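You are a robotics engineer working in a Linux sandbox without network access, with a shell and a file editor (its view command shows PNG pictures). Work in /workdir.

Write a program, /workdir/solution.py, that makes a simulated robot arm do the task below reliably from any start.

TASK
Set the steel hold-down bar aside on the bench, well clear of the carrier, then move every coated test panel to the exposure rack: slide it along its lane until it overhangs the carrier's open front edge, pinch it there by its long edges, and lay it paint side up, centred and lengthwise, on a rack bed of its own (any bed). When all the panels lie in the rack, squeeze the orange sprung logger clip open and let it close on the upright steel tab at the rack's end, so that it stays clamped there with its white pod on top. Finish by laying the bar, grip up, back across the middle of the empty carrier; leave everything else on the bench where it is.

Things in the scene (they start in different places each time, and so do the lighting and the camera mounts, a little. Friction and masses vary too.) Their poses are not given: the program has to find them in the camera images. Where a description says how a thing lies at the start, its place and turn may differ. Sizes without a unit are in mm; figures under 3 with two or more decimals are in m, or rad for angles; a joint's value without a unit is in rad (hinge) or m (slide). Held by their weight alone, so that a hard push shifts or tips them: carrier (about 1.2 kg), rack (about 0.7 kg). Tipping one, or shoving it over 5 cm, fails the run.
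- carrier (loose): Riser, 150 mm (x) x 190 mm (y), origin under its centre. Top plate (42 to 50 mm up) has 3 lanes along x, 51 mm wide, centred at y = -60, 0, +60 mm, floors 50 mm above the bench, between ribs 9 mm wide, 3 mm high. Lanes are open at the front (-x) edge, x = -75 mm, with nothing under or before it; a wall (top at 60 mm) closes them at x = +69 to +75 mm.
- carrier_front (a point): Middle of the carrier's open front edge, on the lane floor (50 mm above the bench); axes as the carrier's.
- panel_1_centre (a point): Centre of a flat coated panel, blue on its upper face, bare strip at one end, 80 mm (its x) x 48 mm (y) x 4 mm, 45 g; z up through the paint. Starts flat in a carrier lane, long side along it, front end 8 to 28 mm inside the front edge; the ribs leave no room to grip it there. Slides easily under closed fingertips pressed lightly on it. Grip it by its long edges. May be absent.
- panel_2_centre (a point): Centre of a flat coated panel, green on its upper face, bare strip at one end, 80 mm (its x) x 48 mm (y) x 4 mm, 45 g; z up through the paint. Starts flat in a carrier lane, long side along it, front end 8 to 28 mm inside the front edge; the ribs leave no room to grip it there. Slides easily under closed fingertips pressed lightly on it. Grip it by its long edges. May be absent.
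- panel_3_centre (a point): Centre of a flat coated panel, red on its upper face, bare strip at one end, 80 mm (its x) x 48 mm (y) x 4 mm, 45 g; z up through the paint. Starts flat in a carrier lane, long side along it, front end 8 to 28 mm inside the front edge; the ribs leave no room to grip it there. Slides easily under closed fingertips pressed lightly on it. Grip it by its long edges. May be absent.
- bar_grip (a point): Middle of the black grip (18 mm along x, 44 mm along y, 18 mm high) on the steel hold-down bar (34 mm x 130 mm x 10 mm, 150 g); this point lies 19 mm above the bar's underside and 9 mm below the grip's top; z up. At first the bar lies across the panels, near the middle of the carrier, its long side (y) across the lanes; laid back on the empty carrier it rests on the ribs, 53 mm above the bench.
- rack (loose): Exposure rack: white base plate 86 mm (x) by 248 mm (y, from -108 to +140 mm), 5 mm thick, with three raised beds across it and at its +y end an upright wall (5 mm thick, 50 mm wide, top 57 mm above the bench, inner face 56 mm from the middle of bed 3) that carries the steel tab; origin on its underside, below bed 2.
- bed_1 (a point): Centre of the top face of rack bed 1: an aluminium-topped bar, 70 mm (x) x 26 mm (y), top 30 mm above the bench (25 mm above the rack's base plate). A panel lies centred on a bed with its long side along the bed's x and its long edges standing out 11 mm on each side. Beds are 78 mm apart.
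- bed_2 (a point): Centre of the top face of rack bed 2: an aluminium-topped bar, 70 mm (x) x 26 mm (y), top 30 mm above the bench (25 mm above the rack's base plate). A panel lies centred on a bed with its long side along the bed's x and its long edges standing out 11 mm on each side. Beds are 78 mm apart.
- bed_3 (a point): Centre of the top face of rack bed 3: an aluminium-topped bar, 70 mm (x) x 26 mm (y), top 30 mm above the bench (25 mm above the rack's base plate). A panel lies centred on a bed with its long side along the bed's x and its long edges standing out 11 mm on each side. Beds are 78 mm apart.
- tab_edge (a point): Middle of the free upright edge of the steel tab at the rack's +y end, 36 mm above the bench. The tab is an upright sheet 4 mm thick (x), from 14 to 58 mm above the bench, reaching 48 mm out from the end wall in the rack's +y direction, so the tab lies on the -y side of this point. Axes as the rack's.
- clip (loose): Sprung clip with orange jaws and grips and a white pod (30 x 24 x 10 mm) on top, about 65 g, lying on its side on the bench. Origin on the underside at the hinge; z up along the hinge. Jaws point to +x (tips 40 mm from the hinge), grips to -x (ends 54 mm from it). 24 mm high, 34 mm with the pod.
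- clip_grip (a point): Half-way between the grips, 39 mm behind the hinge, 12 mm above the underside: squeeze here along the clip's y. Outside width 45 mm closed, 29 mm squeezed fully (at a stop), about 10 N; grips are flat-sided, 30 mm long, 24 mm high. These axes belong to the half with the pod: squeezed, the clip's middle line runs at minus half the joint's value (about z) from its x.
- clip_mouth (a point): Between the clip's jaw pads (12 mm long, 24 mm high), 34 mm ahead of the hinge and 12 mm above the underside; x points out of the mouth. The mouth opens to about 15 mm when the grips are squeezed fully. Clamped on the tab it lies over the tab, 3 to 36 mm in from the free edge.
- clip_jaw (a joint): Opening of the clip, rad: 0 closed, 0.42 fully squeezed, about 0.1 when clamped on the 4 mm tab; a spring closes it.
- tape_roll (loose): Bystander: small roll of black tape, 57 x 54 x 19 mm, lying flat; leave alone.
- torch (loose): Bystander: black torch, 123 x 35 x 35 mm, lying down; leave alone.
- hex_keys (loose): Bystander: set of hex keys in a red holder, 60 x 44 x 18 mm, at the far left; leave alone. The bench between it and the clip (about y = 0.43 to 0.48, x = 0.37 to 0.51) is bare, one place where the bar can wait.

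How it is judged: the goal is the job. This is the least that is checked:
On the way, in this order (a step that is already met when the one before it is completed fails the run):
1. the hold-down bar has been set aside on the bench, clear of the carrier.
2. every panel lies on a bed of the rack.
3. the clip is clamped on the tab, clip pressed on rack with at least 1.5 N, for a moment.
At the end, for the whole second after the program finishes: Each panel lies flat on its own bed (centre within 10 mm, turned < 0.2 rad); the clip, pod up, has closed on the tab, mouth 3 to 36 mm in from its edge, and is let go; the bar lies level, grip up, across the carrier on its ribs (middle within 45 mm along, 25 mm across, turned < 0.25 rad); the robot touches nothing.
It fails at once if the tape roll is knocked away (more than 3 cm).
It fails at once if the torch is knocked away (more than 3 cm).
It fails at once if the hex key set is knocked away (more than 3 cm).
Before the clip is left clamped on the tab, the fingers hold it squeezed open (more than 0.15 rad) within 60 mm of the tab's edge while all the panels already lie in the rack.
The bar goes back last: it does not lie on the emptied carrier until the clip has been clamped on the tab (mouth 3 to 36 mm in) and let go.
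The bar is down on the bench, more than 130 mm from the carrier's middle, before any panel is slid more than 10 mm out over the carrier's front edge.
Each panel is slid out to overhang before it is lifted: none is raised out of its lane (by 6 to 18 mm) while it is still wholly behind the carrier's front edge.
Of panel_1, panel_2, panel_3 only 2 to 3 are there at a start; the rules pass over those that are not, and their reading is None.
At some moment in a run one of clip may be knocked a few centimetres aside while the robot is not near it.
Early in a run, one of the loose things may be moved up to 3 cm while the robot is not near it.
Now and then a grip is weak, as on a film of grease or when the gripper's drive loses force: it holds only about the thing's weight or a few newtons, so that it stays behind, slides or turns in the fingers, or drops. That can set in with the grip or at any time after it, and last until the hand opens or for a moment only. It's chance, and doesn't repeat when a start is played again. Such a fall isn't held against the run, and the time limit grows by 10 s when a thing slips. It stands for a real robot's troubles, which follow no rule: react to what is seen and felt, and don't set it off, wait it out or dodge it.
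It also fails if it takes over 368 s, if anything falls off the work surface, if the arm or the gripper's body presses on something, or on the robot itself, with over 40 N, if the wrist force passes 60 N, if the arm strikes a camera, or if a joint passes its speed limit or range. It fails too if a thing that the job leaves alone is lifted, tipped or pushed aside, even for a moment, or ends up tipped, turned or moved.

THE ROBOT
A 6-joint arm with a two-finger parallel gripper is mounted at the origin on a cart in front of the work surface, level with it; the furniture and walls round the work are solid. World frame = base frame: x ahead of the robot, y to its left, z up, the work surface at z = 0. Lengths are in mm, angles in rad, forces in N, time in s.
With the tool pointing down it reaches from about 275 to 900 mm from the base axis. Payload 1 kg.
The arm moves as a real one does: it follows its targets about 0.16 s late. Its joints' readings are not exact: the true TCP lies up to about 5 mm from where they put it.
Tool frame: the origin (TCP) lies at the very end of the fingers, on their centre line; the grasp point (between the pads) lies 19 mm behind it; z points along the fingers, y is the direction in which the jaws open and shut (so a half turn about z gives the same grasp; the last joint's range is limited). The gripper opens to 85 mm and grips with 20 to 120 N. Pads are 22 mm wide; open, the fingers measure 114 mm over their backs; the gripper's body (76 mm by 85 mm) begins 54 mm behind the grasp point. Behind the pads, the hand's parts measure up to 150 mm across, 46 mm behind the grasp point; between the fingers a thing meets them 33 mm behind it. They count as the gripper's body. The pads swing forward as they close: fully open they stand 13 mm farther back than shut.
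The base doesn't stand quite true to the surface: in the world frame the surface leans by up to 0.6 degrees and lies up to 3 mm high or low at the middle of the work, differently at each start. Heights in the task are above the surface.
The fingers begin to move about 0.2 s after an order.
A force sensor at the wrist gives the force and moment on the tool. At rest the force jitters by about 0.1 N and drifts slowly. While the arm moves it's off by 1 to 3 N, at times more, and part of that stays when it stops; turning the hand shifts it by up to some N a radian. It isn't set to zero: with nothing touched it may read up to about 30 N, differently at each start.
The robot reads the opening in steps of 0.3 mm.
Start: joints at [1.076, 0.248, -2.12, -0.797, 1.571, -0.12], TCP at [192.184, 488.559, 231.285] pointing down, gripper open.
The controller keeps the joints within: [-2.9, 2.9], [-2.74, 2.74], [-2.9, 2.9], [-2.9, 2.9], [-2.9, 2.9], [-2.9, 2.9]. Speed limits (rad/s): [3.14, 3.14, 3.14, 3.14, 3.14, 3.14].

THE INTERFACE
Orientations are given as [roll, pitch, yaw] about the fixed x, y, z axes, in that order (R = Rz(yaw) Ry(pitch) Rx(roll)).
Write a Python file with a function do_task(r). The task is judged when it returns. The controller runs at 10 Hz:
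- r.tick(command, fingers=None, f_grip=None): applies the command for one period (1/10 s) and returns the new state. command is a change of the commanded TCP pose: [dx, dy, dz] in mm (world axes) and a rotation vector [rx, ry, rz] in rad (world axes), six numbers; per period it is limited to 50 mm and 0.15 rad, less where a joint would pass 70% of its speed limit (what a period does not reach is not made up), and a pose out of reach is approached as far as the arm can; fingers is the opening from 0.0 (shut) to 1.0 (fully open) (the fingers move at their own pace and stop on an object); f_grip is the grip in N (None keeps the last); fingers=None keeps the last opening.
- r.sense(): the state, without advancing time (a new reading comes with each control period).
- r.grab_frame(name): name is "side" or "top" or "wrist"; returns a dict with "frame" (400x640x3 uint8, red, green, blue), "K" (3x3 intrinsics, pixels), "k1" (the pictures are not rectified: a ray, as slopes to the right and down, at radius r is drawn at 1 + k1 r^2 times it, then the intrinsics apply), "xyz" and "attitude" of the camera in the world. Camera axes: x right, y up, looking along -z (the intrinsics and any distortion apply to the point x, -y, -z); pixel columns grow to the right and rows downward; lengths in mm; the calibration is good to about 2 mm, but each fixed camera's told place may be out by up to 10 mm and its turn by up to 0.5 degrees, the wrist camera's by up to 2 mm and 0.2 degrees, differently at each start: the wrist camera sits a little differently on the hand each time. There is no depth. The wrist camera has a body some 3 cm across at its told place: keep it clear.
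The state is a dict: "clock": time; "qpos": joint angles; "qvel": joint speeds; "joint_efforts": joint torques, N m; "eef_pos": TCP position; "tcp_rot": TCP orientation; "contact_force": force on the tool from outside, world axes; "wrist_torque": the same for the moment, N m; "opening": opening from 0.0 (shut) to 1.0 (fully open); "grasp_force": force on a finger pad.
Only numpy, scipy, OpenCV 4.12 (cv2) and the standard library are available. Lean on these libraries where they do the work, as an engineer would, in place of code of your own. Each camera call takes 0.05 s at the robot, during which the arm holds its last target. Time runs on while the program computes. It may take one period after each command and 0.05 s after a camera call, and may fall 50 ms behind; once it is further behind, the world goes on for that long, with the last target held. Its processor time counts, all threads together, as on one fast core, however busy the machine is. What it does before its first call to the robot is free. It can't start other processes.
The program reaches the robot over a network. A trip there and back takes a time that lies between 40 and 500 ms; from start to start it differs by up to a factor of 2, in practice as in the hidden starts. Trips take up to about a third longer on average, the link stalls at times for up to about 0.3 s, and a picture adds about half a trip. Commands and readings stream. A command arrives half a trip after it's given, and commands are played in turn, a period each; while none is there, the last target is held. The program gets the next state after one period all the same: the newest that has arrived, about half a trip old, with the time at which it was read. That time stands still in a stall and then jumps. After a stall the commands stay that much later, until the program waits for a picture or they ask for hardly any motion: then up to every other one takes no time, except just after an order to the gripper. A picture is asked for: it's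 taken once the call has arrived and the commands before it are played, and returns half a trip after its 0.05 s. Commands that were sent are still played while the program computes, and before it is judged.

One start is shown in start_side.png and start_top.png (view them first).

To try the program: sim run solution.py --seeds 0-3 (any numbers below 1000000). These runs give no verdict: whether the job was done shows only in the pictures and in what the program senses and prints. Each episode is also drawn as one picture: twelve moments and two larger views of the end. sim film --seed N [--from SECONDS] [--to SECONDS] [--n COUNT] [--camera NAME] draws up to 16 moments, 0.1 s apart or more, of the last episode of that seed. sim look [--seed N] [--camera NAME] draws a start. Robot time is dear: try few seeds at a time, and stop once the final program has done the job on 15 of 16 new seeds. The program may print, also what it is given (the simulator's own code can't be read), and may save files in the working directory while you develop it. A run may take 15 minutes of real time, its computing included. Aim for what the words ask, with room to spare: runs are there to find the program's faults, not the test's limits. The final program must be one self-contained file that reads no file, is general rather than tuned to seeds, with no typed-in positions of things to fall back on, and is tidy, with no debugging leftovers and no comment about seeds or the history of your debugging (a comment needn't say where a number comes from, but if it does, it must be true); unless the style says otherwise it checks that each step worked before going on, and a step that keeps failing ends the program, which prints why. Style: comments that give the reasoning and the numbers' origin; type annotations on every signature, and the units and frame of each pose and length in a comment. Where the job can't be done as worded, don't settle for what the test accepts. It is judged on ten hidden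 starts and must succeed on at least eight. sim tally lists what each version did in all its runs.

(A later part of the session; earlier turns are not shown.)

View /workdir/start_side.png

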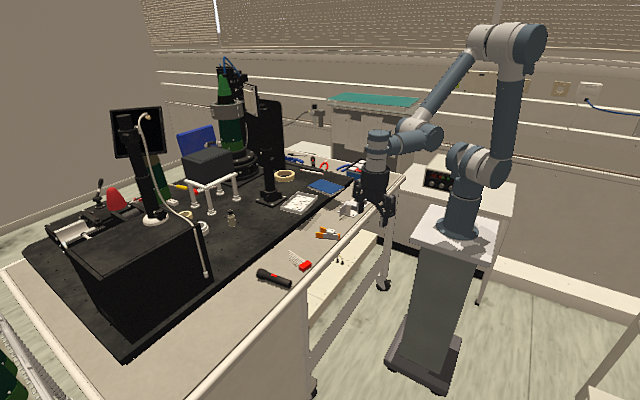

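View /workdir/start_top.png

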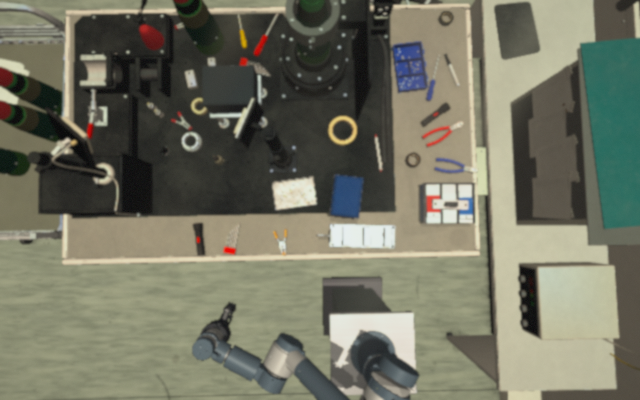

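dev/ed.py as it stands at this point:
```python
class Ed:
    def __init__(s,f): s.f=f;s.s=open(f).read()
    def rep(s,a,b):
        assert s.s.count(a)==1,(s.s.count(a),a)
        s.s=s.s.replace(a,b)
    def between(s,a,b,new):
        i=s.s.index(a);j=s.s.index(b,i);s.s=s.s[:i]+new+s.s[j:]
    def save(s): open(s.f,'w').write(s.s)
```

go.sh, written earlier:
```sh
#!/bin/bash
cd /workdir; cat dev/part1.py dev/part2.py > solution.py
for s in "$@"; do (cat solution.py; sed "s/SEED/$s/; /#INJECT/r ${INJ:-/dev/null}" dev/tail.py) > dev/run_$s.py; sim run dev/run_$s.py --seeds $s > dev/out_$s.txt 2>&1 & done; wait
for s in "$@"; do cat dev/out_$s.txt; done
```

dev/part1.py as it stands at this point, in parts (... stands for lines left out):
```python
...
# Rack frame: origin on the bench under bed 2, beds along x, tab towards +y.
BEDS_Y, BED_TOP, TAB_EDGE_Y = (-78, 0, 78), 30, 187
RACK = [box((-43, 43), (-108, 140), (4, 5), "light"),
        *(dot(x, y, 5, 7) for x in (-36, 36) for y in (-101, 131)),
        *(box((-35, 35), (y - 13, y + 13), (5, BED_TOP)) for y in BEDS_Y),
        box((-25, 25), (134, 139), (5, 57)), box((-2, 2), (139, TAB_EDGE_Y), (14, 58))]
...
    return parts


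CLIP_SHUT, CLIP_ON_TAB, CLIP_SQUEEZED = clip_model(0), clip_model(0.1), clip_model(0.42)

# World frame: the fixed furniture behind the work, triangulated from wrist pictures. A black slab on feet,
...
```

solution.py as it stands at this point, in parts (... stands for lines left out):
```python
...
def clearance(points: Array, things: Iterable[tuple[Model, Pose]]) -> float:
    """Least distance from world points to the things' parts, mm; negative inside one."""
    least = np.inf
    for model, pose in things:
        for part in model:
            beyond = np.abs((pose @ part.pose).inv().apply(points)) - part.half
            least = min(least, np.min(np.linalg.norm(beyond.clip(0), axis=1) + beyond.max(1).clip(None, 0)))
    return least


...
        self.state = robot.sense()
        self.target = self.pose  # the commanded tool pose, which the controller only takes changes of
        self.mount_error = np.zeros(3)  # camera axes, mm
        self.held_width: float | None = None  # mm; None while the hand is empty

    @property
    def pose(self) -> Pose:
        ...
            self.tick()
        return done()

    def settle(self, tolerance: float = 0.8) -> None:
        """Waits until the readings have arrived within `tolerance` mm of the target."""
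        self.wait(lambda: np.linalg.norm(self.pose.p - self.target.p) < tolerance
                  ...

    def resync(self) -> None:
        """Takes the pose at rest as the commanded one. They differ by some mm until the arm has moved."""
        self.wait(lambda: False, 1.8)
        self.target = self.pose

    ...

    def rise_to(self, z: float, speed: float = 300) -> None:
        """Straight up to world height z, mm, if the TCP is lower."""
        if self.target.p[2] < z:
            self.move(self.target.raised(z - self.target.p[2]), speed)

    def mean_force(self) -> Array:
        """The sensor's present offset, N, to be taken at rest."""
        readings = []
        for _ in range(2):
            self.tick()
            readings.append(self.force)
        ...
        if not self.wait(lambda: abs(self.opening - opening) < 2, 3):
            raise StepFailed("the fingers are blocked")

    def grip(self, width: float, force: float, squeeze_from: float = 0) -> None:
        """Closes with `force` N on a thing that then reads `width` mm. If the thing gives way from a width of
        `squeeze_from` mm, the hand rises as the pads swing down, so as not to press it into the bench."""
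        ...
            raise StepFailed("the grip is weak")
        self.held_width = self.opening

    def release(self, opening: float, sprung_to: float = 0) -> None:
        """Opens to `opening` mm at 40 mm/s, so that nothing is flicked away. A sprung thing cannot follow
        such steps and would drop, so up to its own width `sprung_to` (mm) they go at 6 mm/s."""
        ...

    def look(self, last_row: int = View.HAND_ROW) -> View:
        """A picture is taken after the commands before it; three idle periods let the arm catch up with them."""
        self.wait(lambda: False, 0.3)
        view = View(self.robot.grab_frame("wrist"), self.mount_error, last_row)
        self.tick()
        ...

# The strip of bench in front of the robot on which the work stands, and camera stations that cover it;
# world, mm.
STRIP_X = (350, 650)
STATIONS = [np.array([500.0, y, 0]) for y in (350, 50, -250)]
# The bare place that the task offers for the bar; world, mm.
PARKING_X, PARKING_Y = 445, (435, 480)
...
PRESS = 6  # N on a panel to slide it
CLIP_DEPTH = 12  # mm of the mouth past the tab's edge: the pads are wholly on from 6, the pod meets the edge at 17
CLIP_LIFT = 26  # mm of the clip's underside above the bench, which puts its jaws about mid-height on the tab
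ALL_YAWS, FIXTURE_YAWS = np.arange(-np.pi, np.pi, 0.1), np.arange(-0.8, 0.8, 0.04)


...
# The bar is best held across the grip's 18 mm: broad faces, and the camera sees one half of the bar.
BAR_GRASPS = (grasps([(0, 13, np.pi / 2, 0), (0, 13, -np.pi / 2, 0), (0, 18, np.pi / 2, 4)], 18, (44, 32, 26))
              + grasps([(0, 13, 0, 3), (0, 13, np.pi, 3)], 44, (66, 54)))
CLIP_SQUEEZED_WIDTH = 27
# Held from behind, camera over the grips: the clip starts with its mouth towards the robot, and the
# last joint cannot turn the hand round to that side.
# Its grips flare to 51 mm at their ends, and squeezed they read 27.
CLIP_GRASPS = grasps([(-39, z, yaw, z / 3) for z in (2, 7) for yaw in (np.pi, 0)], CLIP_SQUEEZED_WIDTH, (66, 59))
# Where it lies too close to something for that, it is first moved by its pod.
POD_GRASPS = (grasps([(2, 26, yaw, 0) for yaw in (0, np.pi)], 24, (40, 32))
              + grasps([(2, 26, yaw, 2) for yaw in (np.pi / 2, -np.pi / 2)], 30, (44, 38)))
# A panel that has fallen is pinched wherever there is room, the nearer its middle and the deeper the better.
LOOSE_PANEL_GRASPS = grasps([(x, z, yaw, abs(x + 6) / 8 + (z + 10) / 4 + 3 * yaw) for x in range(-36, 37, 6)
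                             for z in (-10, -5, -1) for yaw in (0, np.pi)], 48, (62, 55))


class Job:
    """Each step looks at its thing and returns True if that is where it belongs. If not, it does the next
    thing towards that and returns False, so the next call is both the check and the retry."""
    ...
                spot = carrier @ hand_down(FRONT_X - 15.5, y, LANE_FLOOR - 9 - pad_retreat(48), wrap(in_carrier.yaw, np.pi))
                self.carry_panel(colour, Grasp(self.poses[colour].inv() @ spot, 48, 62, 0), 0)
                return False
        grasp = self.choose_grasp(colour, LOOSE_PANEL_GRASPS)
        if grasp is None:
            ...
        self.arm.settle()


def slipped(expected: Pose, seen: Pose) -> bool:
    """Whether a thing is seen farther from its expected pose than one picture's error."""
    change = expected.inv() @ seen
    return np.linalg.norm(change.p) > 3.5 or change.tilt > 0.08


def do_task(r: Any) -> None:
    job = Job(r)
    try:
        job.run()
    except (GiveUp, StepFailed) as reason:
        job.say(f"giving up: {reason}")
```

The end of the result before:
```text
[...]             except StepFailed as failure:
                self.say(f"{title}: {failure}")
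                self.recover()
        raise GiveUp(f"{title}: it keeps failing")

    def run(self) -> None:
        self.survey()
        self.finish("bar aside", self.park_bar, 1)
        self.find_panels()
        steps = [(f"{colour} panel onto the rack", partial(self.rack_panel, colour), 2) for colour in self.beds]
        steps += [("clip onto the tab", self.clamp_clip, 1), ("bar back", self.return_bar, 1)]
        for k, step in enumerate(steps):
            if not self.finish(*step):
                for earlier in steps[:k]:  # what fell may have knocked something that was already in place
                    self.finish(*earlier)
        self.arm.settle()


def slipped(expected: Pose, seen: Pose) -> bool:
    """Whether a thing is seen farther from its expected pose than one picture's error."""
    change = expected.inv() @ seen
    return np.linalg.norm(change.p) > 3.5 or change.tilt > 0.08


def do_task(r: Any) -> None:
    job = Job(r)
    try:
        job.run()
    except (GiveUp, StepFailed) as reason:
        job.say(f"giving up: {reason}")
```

```bash
cd /workdir/dev; python3 - <<'E'
from ed import Ed
e=Ed('part1.py')
e.rep("dot(x, y, 5, 7) for x in (-36, 36) for y in (-101, 131)","dot(x, y, 5.5, 8) for x in (-36.5, 36.5) for y in (-100.5, 129)")
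e.rep("CLIP_SHUT, CLIP_ON_TAB, CLIP_SQUEEZED = clip_model(0), clip_model(0.1), clip_model(0.42)","CLIP_SHUT, CLIP_ON_TAB = clip_model(0), clip_model(0.1)\nCLIP_MOUTH = (34, 0, 12)")
e.save()
e=Ed('part2.py')
e.between("    def grip(self","    def release",'''    def grip(self, width: float, force: float, squeeze_from: float = 0) -> bool:
        """Closes with `force` N on a thing that then reads `width` mm, and says whether that force built up.
        If the thing gives way from a width of `squeeze_from` mm, the hand rises as the pads swing down, so
        as not to press it into the bench."""
        start = self.target
        for opening in np.arange(squeeze_from, width, -4):
            self.tick(start.raised(pad_retreat(squeeze_from) - pad_retreat(opening)), opening, force)
        self.tick(opening=0, grip=force)
        self.wait(lambda: self.opening < width + 2.5, 2)
        self.pause(0.4)
        if self.opening < width - 4 or self.opening > width + 4 and self.state["grasp_force"] > force / 2:
            raise StepFailed(f"the fingers closed to {self.opening:.0f} mm instead of {width:.0f}")
        self.grip_force = force
        return self.grip_is_firm

    @property
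    def grip_is_firm(self) -> bool:
        return self.state["grasp_force"] > 0.7 * self.grip_force

''')
e.rep("        self.held_width: float | None = None  # mm; None while the hand is empty\n","        self.held_width: float | None = None  # mm; while set, every period checks that the thing is still there\n        self.grip_force = 0.0  # N, as last ordered\n")
e.rep("    def settle(self",'''    def pause(self, duration: float) -> None:
        self.wait(lambda: False, duration)

    def settle(self''')
e.s=e.s.replace("self.wait(lambda: False, 1.8)","self.pause(1.8)").replace("self.wait(lambda: False, 0.3)","self.pause(0.3)")
e.rep('''        if self.target.p[2] < z:
            self.move(self.target.raised(z - self.target.p[2]), speed)
''','''        if self.target.p[2] < z:
            self.move(self.target.raised(z - self.target.p[2]), speed)

    def ease_up(self) -> None:
        """The first 4 mm of a rise out of close quarters: a brisk start makes the hand sway by 2 or 3 mm."""
        self.move(self.target.raised(4), 15)
''')
i=e.s.index("class Job:")
e.s=e.s[:i]+'''def slipped(expected: Pose, seen: Pose) -> bool:
    """Whether a thing is seen farther from its expected pose than one picture's error."""
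    change = expected.inv() @ seen
    return np.linalg.norm(change.p) > 3.5 or change.tilt > 0.1


class Job:
    """Each step looks at its thing and returns True if that is where it belongs. If not, it does the next
    thing towards that and returns False, so the next call is both the check and the retry."""

    def __init__(self, robot: Any) -> None:
        self.arm = Arm(robot)
        self.models: dict[str, Model] = {"carrier": CARRIER, "rack": RACK, "bar": BAR, "clip": CLIP_SHUT, **PANELS}
        self.poses: dict[str, Pose] = {}  # last known, world
        self.beds: dict[str, float] = {}  # panel's colour -> its bed's y in the rack's frame, mm
        self.held: str | None = None  # what the fingers have closed on,
        self.grasp: Grasp | None = None  # how,
        self.lifted = False  # and whether it has left its support

    def say(self, text: str) -> None:
        print(f"{self.arm.state['clock']:6.1f} s  {text}")

    # ---- looking

    @property
    def bench_z(self) -> float:
        """World height of the bench at the rack, mm; elsewhere it differs by up to about 6 mm."""
        return self.poses["rack"].p[2] if "rack" in self.poses else 0.0

    def bench_z_at(self, y: float) -> float:
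        """World height of the bench at world y, mm, along the line through the rack's and the carrier's.
        The slope is kept within the 0.6 degrees by which the surface may lean."""
        rack, carrier = self.poses["rack"].p, self.poses["carrier"].p
        return rack[2] + (y - rack[1]) * np.clip((carrier[2] - rack[2]) / (carrier[1] - rack[1]), -0.011, 0.011)

    def others(self, *names: str) -> list[tuple[Model, Pose]]:
        """The furniture and all known things but the named ones."""
        return [(FURNITURE, Pose.at().raised(self.bench_z))] + [
            (self.models[name], pose) for name, pose in self.poses.items() if name not in names]

    def travel(self, goal: Pose, opening: float | None = None) -> None:
        """To a tool pose (or as much higher as it takes) over everything, with the hand empty; opening in mm."""
        height = self.bench_z + TRAVEL_Z
        if self.arm.target.p[2] < height - 30:
            self.arm.ease_up()
        self.arm.rise_to(height)
        self.arm.move(goal.raised(max(height - goal.p[2], 0)), opening=opening)

    def look_at(self, point: Array, distance: float, yaw: float = 0, baseline: float = 70) -> list[View]:
        """A stereo pair (or one view, for baseline 0) from `distance` mm above a world point."""
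        stops = [self.arm.viewpoint(point, distance, yaw, left) for left in {-baseline / 2, baseline / 2}]
        views = []
        for stop in sorted(stops, key=lambda pose: np.linalg.norm(pose.p - self.arm.target.p)):
            self.travel(stop)
            views.append(self.arm.look())
        return views

    def fit(self, name: str, views: Sequence[View], around: Array, radius: float, freedom: Sequence[float] = LEVEL) -> Fit:
        """The best fit of a thing within `radius` mm of a world point. `freedom` is for the carrier and the rack."""
        model, last = self.models[name], [self.poses[name]] if name in self.poses else []
        area = np.c_[around[:2] - radius, around[:2] + radius]
        area[0] = area[0].clip(*STRIP_X)
        if name in PANELS:
            return best_fit(views, model, [guess for view in views for guess in paint_guesses(view, name)] + last, ANYHOW)
        if name in ("carrier", "rack"):
            guesses = template_guesses(views[0], model, last[0].p[2] if last else self.bench_z, FIXTURE_YAWS, area, 2)
            cover = self.others("carrier", "rack", "clip")
            return best_fit(views, model, guesses + [pose.level() for pose in last], freedom, cover)
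        # The bar and the clip may lie on the bench, on the rack or on the carrier; the last height comes first.
        heights = [pose.p[2] for pose in last]
        heights += [z for z in self.bench_z + np.array([0, BED_TOP, RIB_TOP]) if not last or abs(z - heights[0]) > 8]
        best = Fit(Pose.at(), 0)
        for z in heights:
            guesses = template_guesses(views[0], model, z, HALF_TURN if name == "bar" else FULL_TURN, area)
            for shape in (CLIP_SHUT, CLIP_ON_TAB) if name == "clip" else (model,):
                fit = best_fit(views, shape, guesses + last, ANYHOW)
                if fit.support > best.support and fit.pose.p[2] > self.bench_z - 15:
                    best = fit
            if best.support > 0.62:
                break
        return best

    def find(self, name: str, distance: float, centre: Array | None = None, yaw: float = 0) -> Pose:
        """Measures a thing from `distance` mm above where it should be (or above `centre`, world, mm), and
        the carrier and the rack too if they are close by. If it is not there, the strip is searched."""
        point = self.poses[name].p if centre is None else centre
        stations = sorted(STATIONS, key=lambda station: abs(station[1] - point[1]))
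        for _ in range(len(STATIONS) + 2):
            views = self.look_at(point, distance, yaw)
            for fixture in ("carrier", "rack"):
                if fixture != name and np.linalg.norm((self.poses[fixture].p - point)[:2]) < 110:
                    fit = self.fit(fixture, views, self.poses[fixture].p, 45, SAME_HEIGHT)
                    if fit.support > FOUND:
                        self.poses[fixture] = fit.pose
            fit = self.fit(name, views, point, 75)
            if fit.support > FOUND and np.linalg.norm((fit.pose.p - point)[:2]) < 75:
                self.poses[name] = fit.pose
                return fit.pose
            while fit.support < FOUND:
                if not stations:
                    raise StepFailed(f"cannot find the {name}")
                station = stations.pop(0)
                fit = self.fit(name, self.look_at(station, STATION_DISTANCE, baseline=0), station, 220)
            self.poses[name], point, yaw = fit.pose, fit.pose.p, 0
        raise StepFailed(f"cannot measure the {name}")

    def survey(self) -> None:
        """Finds the rack, the carrier and the clip on the way along the strip. The bar starts on the carrier."""
        self.arm.calibrate_camera()
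        self.arm.move(self.arm.viewpoint(STATIONS[0], STATION_DISTANCE, 0))
        self.arm.resync()
        views = [self.look_at(station, STATION_DISTANCE, baseline=0)[0] for station in STATIONS]
        for name in ("rack", "carrier", "clip"):
            fit = Fit(Pose.at(), 0)
            for view, station in zip(views, STATIONS):
                if fit.support < 0.75:
                    fit = max(fit, self.fit(name, [view], station, 190), key=lambda each: each.support)
            if fit.support < FOUND:
                raise GiveUp(f"cannot find the {name}")
            # All views together fix the height, unless the thing was moved between them.
            joint = refine(views, self.models[name], fit.pose, LEVEL)
            self.poses[name] = (joint if joint.support > 0.8 * fit.support else fit).pose
            self.say(f"DBG {name} {fit.pose.p} {fit.support:.2f} joint {joint.pose.p} {joint.support:.2f}")
        self.poses["bar"] = self.poses["carrier"] @ Pose.at(z=LANE_FLOOR + 4)

    def find_panels(self) -> bool:
        """Sees which panels are there and gives each a bed. The lane nearest the rack goes first, to the
        farthest bed that is needed, so that no panel is carried over another."""
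        self.find("rack", 250)
        views = self.look_at(self.poses["carrier"].apply([-12, 0, LANE_FLOOR]), 290, self.poses["carrier"].yaw)
        for colour in PANELS:
            fit = self.fit(colour, views, self.poses["carrier"].p, 130)
            if fit.support > FOUND and np.linalg.norm((fit.pose.p - self.poses["carrier"].p)[:2]) < 130:
                self.poses[colour] = fit.pose
        found = sorted((colour for colour in PANELS if colour in self.poses), key=lambda colour: -self.poses[colour].p[1])
        if len(found) < 2:
            raise StepFailed("fewer than two panels are seen in the carrier")
        self.beds = dict(zip(found, BEDS_Y[len(found) - 1::-1]))
        return True

    # ---- handling

    def choose_grasp(self, name: str, options: Iterable[Grasp]) -> Grasp | None:
        """The best grasp for which the hand has room on its way down, or None. On a thing that lies askew
        the hand leans with it, wholly, partly or not at all."""
        thing, obstacles, rated = self.poses[name], self.others(name), []
        righting = np.cross(thing.R[:, 2], [0, 0, 1]) / np.sinc(thing.tilt / np.pi)  # rotation vector
        for grasp, upright in product(options, (1,) if thing.tilt < 0.1 else (0, 0.5, 1)):
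            tool = thing @ grasp.tool
            tool = Pose(tool.p, Rotation.from_rotvec(righting * upright).as_matrix() @ tool.R)
            in_hand = tool.inv() @ thing
            # The pads must stay about parallel to the faces they close on.
            if self.arm.can_reach(tool) and abs(in_hand.R[1, 2]) < 0.3:
                cost = grasp.cost + 8 * upright * thing.tilt + 0.2 * abs(self.arm.wrist_angle(tool))
                rated.append(Grasp(in_hand.inv(), grasp.width, grasp.opening, cost))
        for grasp in sorted(rated, key=lambda grasp: grasp.cost):
            points = (thing @ grasp.tool).apply(np.vstack([hand_points(grasp.opening), hand_points(grasp.width)]))
            if points[:, 2].min() > self.bench_z_at(thing.p[1]) - 2 and all(
                    clearance(points + [0, 0, dz], obstacles) > 1 for dz in (0, 8, 16, 28, 45)):
                return grasp
        return None

    def pick(self, name: str, grasp: Grasp, force: float, felt: float) -> Pose:
        """Grips a thing with `force` N, feeling the last `felt` mm of the way down. Returns the thing's
        pose in the tool frame."""
        arm, tool = self.arm, self.poses[name] @ grasp.tool
        self.travel(tool.raised(45), grasp.opening)
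        arm.set_opening(grasp.opening)
        arm.move(tool.raised(felt), 120)
        # The tips come down by `swing` as they close, which matters at a floor right under a 4 mm panel.
        swing = pad_retreat(grasp.opening) - pad_retreat(grasp.width)
        if felt and arm.feel([0, 0, -felt - (swing if name in PANELS else 0)], 3):
            tool = arm.target.raised(swing + 0.7)
        for _ in range(3):
            arm.move(tool)
            arm.settle()
            self.held, self.grasp, self.lifted = name, grasp, False
            if arm.grip(grasp.width, force, CLIP_FLARE if grasp.width == CLIP_SQUEEZED else 0):
                arm.held_width, self.lifted = arm.opening, True
                return arm.target.inv() @ self.poses[name]
            self.say(f"the grip on the {name} is weak: gripping again")
            self.let_go()
        raise StepFailed("the grip stays weak")

    def let_go(self) -> None:
        self.arm.held_width = None
        self.arm.settle()
        if self.grasp.width == CLIP_SQUEEZED:  # no wider than needed: the slab's edge can be close behind the tab
            self.arm.release(CLIP_FLARE + 6, sprung_to=CLIP_FLARE - 4)
        else:
            self.arm.release(self.grasp.opening)
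        self.held = None

    def tool_for(self, goal: Pose, in_hand: Pose) -> Pose:
        """Tool pose that puts the held thing at `goal`. The bar goes whichever way round suits the wrist,
        a panel end for end only if it must, the clip never."""
        tools = [goal @ Pose.at(yaw=turn) @ in_hand.inv() for turn in ((0,) if self.held == "clip" else (0, np.pi))]
        if self.held == "bar":
            tools.sort(key=lambda tool: abs(self.arm.wrist_angle(tool)))
        for tool in filter(self.arm.can_reach, tools):
            return tool
        raise StepFailed("it sits too crooked in the fingers")

    def move_over(self, tool: Pose, speed: float = 300, bow: bool = False) -> None:
        """To above a tool pose, at the present height."""
        self.arm.move(tool.raised(self.arm.target.p[2] - tool.p[2]), speed, bow=bow)

    def set_down(self, tool: Pose, above: float, below: float, speed: float = Arm.CREEP, limit: float = 2.5) -> None:
        """Lowers the held thing from `above` mm over a tool pose to at most `below` mm under it, until it
        rests with `limit` N, and lets go. In a weak grip it gives way and no such force is felt."""
        self.arm.move(tool.raised(above), 120)
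        self.arm.feel([0, 0, -above - below], speed, limit)
        self.let_go()

    def recover(self) -> None:
        """After a failed attempt: notes where the thing was lost, frees the hand and takes it up."""
        arm = self.arm
        arm.held_width = None
        if self.held:
            last = self.poses[self.held]
            self.poses[self.held] = Pose(np.r_[(arm.pose @ self.grasp.tool.inv()).p[:2], last.p[2]], last.R)
            arm.settle()
            if arm.opening > self.grasp.width - 6:  # it is still between the fingers
                if self.lifted:
                    arm.feel([0, 0, min(self.bench_z_at(arm.target.p[1]) + 3 - arm.target.p[2], -1)], 4)
                self.let_go()
            self.held = None
        arm.ease_up()
        arm.rise_to(self.bench_z + TRAVEL_Z, 120)

    # ---- the bar

    def carry_bar(self, goal: Pose, correct: Callable[[], Pose] | None = None) -> None:
        """Lays the bar at `goal`, or at the pose that correct() gives once it is above that."""
        bar, grasp = self.poses["bar"], self.choose_grasp("bar", BAR_GRASPS)
        if grasp is None:
            raise StepFailed("there is no room to grip the bar")
        in_hand = self.pick("bar", grasp, 60, 0 if bar.tilt < 0.1 else 6)
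        height = self.bench_z + 97  # of the bar's underside: its ends swing over the notebook
        self.arm.ease_up()
        self.arm.rise_to(self.arm.target.p[2] + height - bar.p[2] - 4, 150)
        self.arm.move(self.tool_for(goal.raised(height - goal.p[2]), in_hand), bow=True)
        tool = self.tool_for(correct() if correct else goal, in_hand)
        self.move_over(tool)
        self.set_down(tool, 19, 9, 4)  # from that high, as it may have slid 15 mm down the pads unnoticed
        self.poses["bar"] = self.arm.target @ in_hand

    def parking_place(self) -> Pose:
        """Lengthwise along x on the bare place, where it leaves most room to the clip and the hex keys,
        which may have been moved. To be called from above that place."""
        view = self.arm.look()
        ys, xs = np.arange(340, 580.0), np.arange(370, 530.0)
        pixels = view.project(np.stack(np.broadcast_arrays(xs[:, None], ys, self.bench_z + 18), -1))
        orange, red = (ys[np.sum((view.sample(cue, pixels) > 0.5) & view.shows(pixels), 0) > 3]
                       for cue in ("orange", "red patch"))
        # Beyond the clip's grips the fingers need 25 mm; the keys fan out up to 15 mm beside their red holder.
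        low = orange[orange < PARKING_Y[1]].max(initial=ys[0]) + 25
        high = red[red > low].min(initial=ys[-1]) - 15
        y = np.clip((low + high) / 2, *PARKING_Y)
        self.say(f"DBG park {low} {high} {y} {self.bench_z_at(y):.1f}")
        return Pose.at(PARKING_X, y, self.bench_z_at(y), np.pi / 2)

    def park_bar(self) -> bool:
        bar = self.find("bar", 210)
        x, y, z = bar.p
        if (abs(x - PARKING_X) < 30 and PARKING_Y[0] - 10 < y < PARKING_Y[1] + 10 and abs(z - self.bench_z_at(y)) < 14
                and bar.tilt < 0.1 and abs(wrap(bar.yaw - np.pi / 2, np.pi)) < 0.3):
            return True
        self.carry_bar(Pose.at(PARKING_X, np.mean(PARKING_Y), self.bench_z, np.pi / 2), self.parking_place)
        return False

    def return_bar(self) -> bool:
        bar = self.find("bar", 230)
        goal = self.poses["carrier"] @ Pose.at(z=RIB_TOP)
        error = goal.inv() @ bar
        if (np.abs(error.p) < [20, 12, 5]).all() and error.tilt < 0.1 and abs(wrap(error.yaw, np.pi)) < 0.12:
            return True
        self.carry_bar(goal)
        return False

    # ---- the panels

    @staticmethod
    def pressing_pose(panel: Pose, shift: Array) -> Pose:
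        """Tool pose for dragging a panel by `shift` (world, mm). Pressing 16 mm behind its middle keeps the
        load over the support when the front end hangs out."""
        heading = np.arctan2(shift[1], shift[0])
        behind = -16 * panel.R.T @ [np.cos(heading), np.sin(heading), 0]
        return hand_down(*panel.apply([*behind[:2], 2]), wrap(panel.yaw, np.pi))

    def slide(self, colour: str, shift: Array) -> None:
        """Drags a panel by `shift` (world, mm) under the closed fingertips."""
        arm, panel = self.arm, self.poses[colour]
        tool = self.pressing_pose(panel, shift)
        above = 4 + 14 * np.tan(panel.tilt)  # a corner of the fingertips meets a sloping panel earlier
        self.travel(tool.raised(30), 0)
        arm.set_opening(0)
        arm.move(tool.raised(above), 120)
        arm.settle()
        zero = arm.mean_force()
        if not arm.feel([0, 0, -2 * above - 2]):
            raise StepFailed("the fingertips did not meet the panel")
        self.say(f"DBG touch dz {arm.target.p[2] - tool.p[2]:.2f}")
        depth, start = PRESS / arm.STIFFNESS, arm.target
        arm.move(start.raised(-depth))
        arm.pause(0.4)
        for u in np.linspace(0, 1, int(np.linalg.norm(shift) / 1.6) + 4):  # 16 mm/s on average
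            # A tenth of the force error a period is what the loop bears with 0.8 s of delay.
            depth += np.clip(0.1 * (PRESS - (arm.force - zero)[2]) / arm.STIFFNESS, -0.1, 0.05)
            arm.tick(Pose(start.p + shift * u * u * (3 - 2 * u), start.R).raised(-depth))
        arm.pause(0.4)
        arm.ease_up()
        self.poses[colour] = Pose(panel.p + shift, panel.R)

    def make_room(self, colour: str) -> None:
        """Drags a fallen panel the way that takes it farthest from what hems it in, and keeps it on the strip."""
        panel, obstacles = self.poses[colour], self.others(colour)
        rim = panel.apply([(x, y, 2) for x in np.linspace(-40, 40, 9) for y in np.linspace(-24, 24, 5)])
        touching, choices = min(clearance(rim, obstacles), 0), []
        for heading, distance in product(panel.yaw + np.arange(8) * np.pi / 4, (20, 35, 50)):
            shift = distance * np.array([np.cos(heading), np.sin(heading), 0])
            hand = self.pressing_pose(panel, shift).apply(hand_points(0))
            if panel.tilt < 0.7 and panel.p[0] + shift[0] > BENCH_EDGE_X + 25 and all(
                    clearance(rim + part * shift, obstacles) > touching - 1
                    and clearance(hand + part * shift, obstacles) > 1 for part in np.linspace(0, 1, 5)):
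                choices.append((clearance(rim + shift + [0, 0, 10], obstacles) + 0.02 * distance, shift))
        if not choices:
            raise StepFailed("there is no room to pinch or to drag the panel")
        self.slide(colour, max(choices, key=lambda choice: choice[0])[1])

    def see_in_hand(self, in_hand: Pose) -> Pose | None:
        """Where the held panel now is in the tool frame, or None if it is not seen. Between flat pads it can
        only slide along them and swing about the jaws' axis."""
        view = self.arm.look(last_row=290)  # all of it shows between the pads
        tool, model = self.arm.tool_in(view), self.models[self.held]
        freedom = (10, 1, 10, 0.02, 0.3, 0.02)
        fit = refine([view], model, tool @ in_hand, freedom)
        if fit.support < 0.7:
            pivot = Pose.at(*in_hand.inv().p * [1, 0, 0])
            swung = [tool @ in_hand @ pivot @ Pose.at(pitch=pitch) @ pivot.inv() for pitch in np.arange(-0.6, 1.5, 0.15)]
            fit = best_fit([view], model, [fit.pose, *swung], freedom)
        seen = tool.inv() @ fit.pose
        self.say(f"DBG in hand {(in_hand.inv() @ seen).p} {(in_hand.inv() @ seen).tilt:.3f} {fit.support:.2f}")
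        if fit.support < FOUND:
            return None
        return seen if slipped(in_hand, seen) else in_hand

    def carry_panel(self, colour: str, grasp: Grasp, felt: float) -> None:
        arm = self.arm
        in_hand = self.pick(colour, grasp, 40, felt)
        pinched = arm.target
        # 26 mm above the lane floor, the fingertips clear the ribs and the rack's wall.
        lift = max(self.bench_z + LANE_FLOOR + 28 - self.poses[colour].p[2], 10)
        arm.ease_up()
        arm.rise_to(pinched.p[2] + lift, 100)
        if self.see_in_hand(in_hand) is not in_hand or not arm.grip_is_firm:
            self.set_down(pinched, min(lift, 30), 0.5, 8, FLATTEN)
            raise StepFailed("the panel did not come up firmly held")
        bed = self.poses["rack"] @ Pose.at(0, self.beds[colour], BED_TOP + 2)
        # The notebook may hang over a bed's far end: the panel comes down 18 mm in front of it and goes in low.
        short = bed @ Pose.at(-max(bed.p[0] + 40 + 18 - NOTEBOOK_X, 0))
        self.move_over(self.tool_for(short, in_hand), 250, bow=True)
        seen = self.see_in_hand(in_hand)
        droop = np.pi / 2 if seen is None else (in_hand.inv() @ seen).tilt
        if droop > 0.9:
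            raise StepFailed("the panel hangs from the fingers")
        if droop < 0.1:
            in_hand = seen
        above = 12 + 60 * np.sin(droop) * (droop > 0.1)  # mm that keep its lower end off the bed
        if short.p[0] < bed.p[0]:
            arm.move(self.tool_for(short, in_hand).raised(above), 150)
        tool = self.tool_for(bed, in_hand)
        arm.move(tool.raised(above), 150)
        if droop < 0.1:
            self.set_down(tool, 3.5, 4)
        else:
            self.set_down(tool, above - 4, 1, 8, FLATTEN)
        self.poses[colour] = arm.target @ in_hand

    def rack_panel(self, colour: str) -> bool:
        carrier = self.poses["carrier"]
        x, y, _ = carrier.inv().apply(self.poses[colour].p)
        if abs(x) < 75 and abs(y) < 95:  # from high enough to measure the carrier as well
            panel = self.find(colour, 290, carrier.apply([-12, y / 2, LANE_FLOOR]), carrier.yaw)
        else:
            panel = self.find(colour, 240)
        error = (self.poses["rack"] @ Pose.at(0, self.beds[colour], BED_TOP + 2)).inv() @ panel
        carrier = self.poses["carrier"]
        in_carrier = carrier.inv() @ panel
        self.say(f"DBG {colour} bed {error.p} {error.yaw:.3f} {error.tilt:.3f} carrier {in_carrier.p} {in_carrier.yaw:.3f} {in_carrier.tilt:.3f}")
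        if np.hypot(*error.p[:2]) < 6.5 and abs(error.p[2]) < 4 and abs(wrap(error.yaw, np.pi)) < 0.12 and error.tilt < 0.12:
            return True
        x, y, z = in_carrier.p
        if FRONT_X - 3 < x < 75 and abs(y) < 95 and z > LANE_FLOOR - 3:
            overhang = FRONT_X - x + 40
            in_lane = abs(wrap(in_carrier.yaw, np.pi)) < 0.08 and min(abs(y - lane) for lane in LANES_Y) < 3
            if in_lane:  # the lane tells its height and tilt better than the picture does
                self.poses[colour] = carrier @ Pose.at(x, y, LANE_FLOOR + 2, in_carrier.yaw)
            if overhang < OVERHANG - 4:
                self.slide(colour, carrier.R[:, 0] * (overhang - OVERHANG))
                return False
            if in_lane:
                # The pads pass 4.5 mm in front of the edge and reach 9 mm below the panel.
                spot = hand_down(FRONT_X - 15.5, y, LANE_FLOOR - 9 - pad_retreat(48), wrap(in_carrier.yaw, np.pi))
                self.carry_panel(colour, Grasp(self.poses[colour].inv() @ carrier @ spot, 48, 62, 0), 0)
                return False
        grasp = self.choose_grasp(colour, FALLEN_PANEL_GRASPS)
        if grasp is None:
            self.make_room(colour)
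        else:
            self.carry_panel(colour, grasp, 6)
        return False

    # ---- the clip

    def carry_clip(self, tool: Pose, in_hand: Pose) -> None:
        """Takes the held clip to a tool pose: first there, then round. It stays as low as that pose, so that
        it cannot tumble if it drops, unless something stands in the way."""
        arm, obstacles = self.arm, self.others("clip")
        body = in_hand.apply([(x, y, z) for x in range(-55, 41, 5) for y in (-12, 0, 12) for z in (0, 12, 24)])
        points = np.vstack([body, hand_points(self.grasp.width)])
        start = np.r_[arm.target.p[:2], tool.p[2]]
        blocked = any(clearance(Pose(start + part * (tool.p - start), arm.target.R).apply(points), obstacles) < 2
                      for part in np.linspace(0.2, 1, 9))
        arm.ease_up()
        arm.rise_to(tool.p[2] + (55 if blocked else 0), 80)
        self.move_over(Pose(tool.p, arm.target.R), 200)
        self.move_over(tool)
        arm.move(tool, 120)

    def move_clip_clear(self, tab: Pose) -> None:
        """Carries the clip by its pod to the bare bench in front of the tab."""
        grasp = self.choose_grasp("clip", POD_GRASPS)
        if grasp is None:
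            raise StepFailed("there is no room to grip the clip")
        in_hand = self.pick("clip", grasp, 40, 4)
        y = tab.apply([-90, 0, 0])[1]
        tool = self.tool_for(Pose.at(PARKING_X - 20, y, self.bench_z_at(y), np.pi), in_hand)
        self.carry_clip(tool.raised(12), in_hand)
        self.set_down(tool, 10, 6)
        self.poses["clip"] = self.arm.target @ in_hand

    def grips_in_picture(self) -> Array:
        """First and last row of the clip's orange grips between the pads; they shift if it turns or slides."""
        rows = np.flatnonzero(np.sum(self.arm.look().cue("orange")[190:330, 240:340] > 0.4, 1) > 5)
        return rows[[0, -1]] if len(rows) else np.zeros(2)

    def clamp_clip(self) -> bool:
        arm = self.arm
        rack = self.find("rack", 250, self.poses["rack"].apply([0, 40, 0]))
        clip = self.find("clip", 220)
        tab = rack.level() @ Pose.at(0, TAB_EDGE_Y, 0, -np.pi / 2)  # on the bench under the free edge, x into the tab
        depth, aside, height = tab.inv().apply(clip.apply(CLIP_MOUTH))
        self.say(f"DBG clip {clip.p} {clip.yaw:.3f} {clip.tilt:.3f} depth {depth:.1f} {aside:.1f} {height:.1f}")
        if 6 < depth < 30 and abs(aside) < 5 and 24 < height < 50 and clip.tilt < 0.25:  # only its jaws can hold it there
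            return True
        grasp = self.choose_grasp("clip", CLIP_GRASPS)
        if grasp is None:
            self.move_clip_clear(tab)
            return False
        in_hand = self.pick("clip", grasp, 35, 4)
        in_hand = Pose(in_hand.p * [1, 0, 1], in_hand.R)  # squeezed, its middle line is the tool's
        before = self.grips_in_picture()
        run_up = 22  # mm from the mouth to the edge: the jaws' tips swing past 16 mm from it
        self.carry_clip(self.tool_for(tab @ Pose.at(-CLIP_MOUTH[0] - run_up, 0, CLIP_LIFT), in_hand), in_hand)
        after = self.grips_in_picture()
        self.say(f"DBG grips {before} {after}")
        if np.abs(after - before).max() > 4 or not arm.grip_is_firm:
            raise StepFailed("the clip has shifted in the fingers")
        if arm.feel(tab.R[:, 0] * (run_up + CLIP_DEPTH), 12, 3):
            depth = tab.inv().apply((arm.target @ in_hand).apply(CLIP_MOUTH))[0]
            self.say(f"DBG bumped {depth:.1f}")
            if depth < 7:
                arm.move(Pose(arm.target.p - tab.R[:, 0] * (run_up + depth), arm.target.R), 60)
                raise StepFailed("the clip's jaws met the tab's edge")
        self.let_go()
        self.poses["clip"] = arm.target @ in_hand
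        return False

    # ---- the whole

    def finish(self, title: str, step: Callable[[], bool], planned: int) -> bool:
        """Repeats a step until it finds its work done. Says whether that took no more than the `planned` actions."""
        for actions in range(planned + 6):
            try:
                if step():
                    self.say(f"{title}: done")
                    return actions <= planned
            except StepFailed as failure:
                self.say(f"{title}: {failure}")
                self.recover()
        raise GiveUp(f"{title}: it keeps failing")

    def run(self) -> None:
        self.survey()
        self.finish("bar aside", self.park_bar, 1)
        self.finish("counting the panels", self.find_panels, 0)
        steps = [(f"{colour} panel onto the rack", partial(self.rack_panel, colour), 2) for colour in self.beds]
        steps += [("clip onto the tab", self.clamp_clip, 1), ("bar back", self.return_bar, 1)]
        for k, step in enumerate(steps):
            if not self.finish(*step):
                for earlier in steps[:k]:  # what fell may have knocked something that was already in place
                    self.finish(*earlier)
        self.arm.settle()


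def do_task(r: Any) -> None:
    job = Job(r)
    try:
        job.run()
    except (GiveUp, StepFailed) as reason:
        job.say(f"giving up: {reason}")
'''
e.s=e.s.replace("CLIP_SQUEEZED_WIDTH = 27\n","CLIP_FLARE, CLIP_SQUEEZED = 51, 27  # mm across the ends of its grips when shut, and as the fingers read them squeezed\n").replace("CLIP_SQUEEZED_WIDTH","CLIP_SQUEEZED").replace("# Its grips flare to 51 mm at their ends, and squeezed they read 27.\n","").replace("LOOSE_PANEL_GRASPS","FALLEN_PANEL_GRASPS")
e.rep("ALL_YAWS, FIXTURE_YAWS = np.arange(-np.pi, np.pi, 0.1), np.arange(-0.8, 0.8, 0.04)",'''FLATTEN = 12  # N with which a drooping panel is pressed flat: it swings between the pads at less
FOUND = 0.52  # support that counts as found: true fits gave 0.6 and more, false ones up to about 0.42
# Headings tried in the search, rad. The carrier and the rack face the robot, more or less.
FULL_TURN, HALF_TURN, FIXTURE_YAWS = np.arange(-3.1, 3.2, 0.1), np.arange(-1.5, 1.7, 0.1), np.arange(-0.8, 0.8, 0.04)''')
e.rep("STRIP_X = (350, 650)\n","STRIP_X, BENCH_EDGE_X, STATION_DISTANCE = (350, 650), 365, 380\n")
e.between("    for model, pose in things:","    return least",'''    low, high = points.min(0), points.max(0)
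    for model, pose in things:
        for part in (part for part in model if not part.disc):
            frame = pose @ part.pose
            if np.linalg.norm(frame.p - frame.p.clip(low, high)) - np.linalg.norm(part.half) < least:
                beyond = np.abs((points - frame.p) @ frame.R) - part.half
                least = min(least, np.min(np.linalg.norm(beyond.clip(0), axis=1) + beyond.max(1).clip(None, 0)))
''')
e.save()
E
./go.sh 1 2 5 8 | grep -v "fit#.*\(carrier\|rack\)"
```

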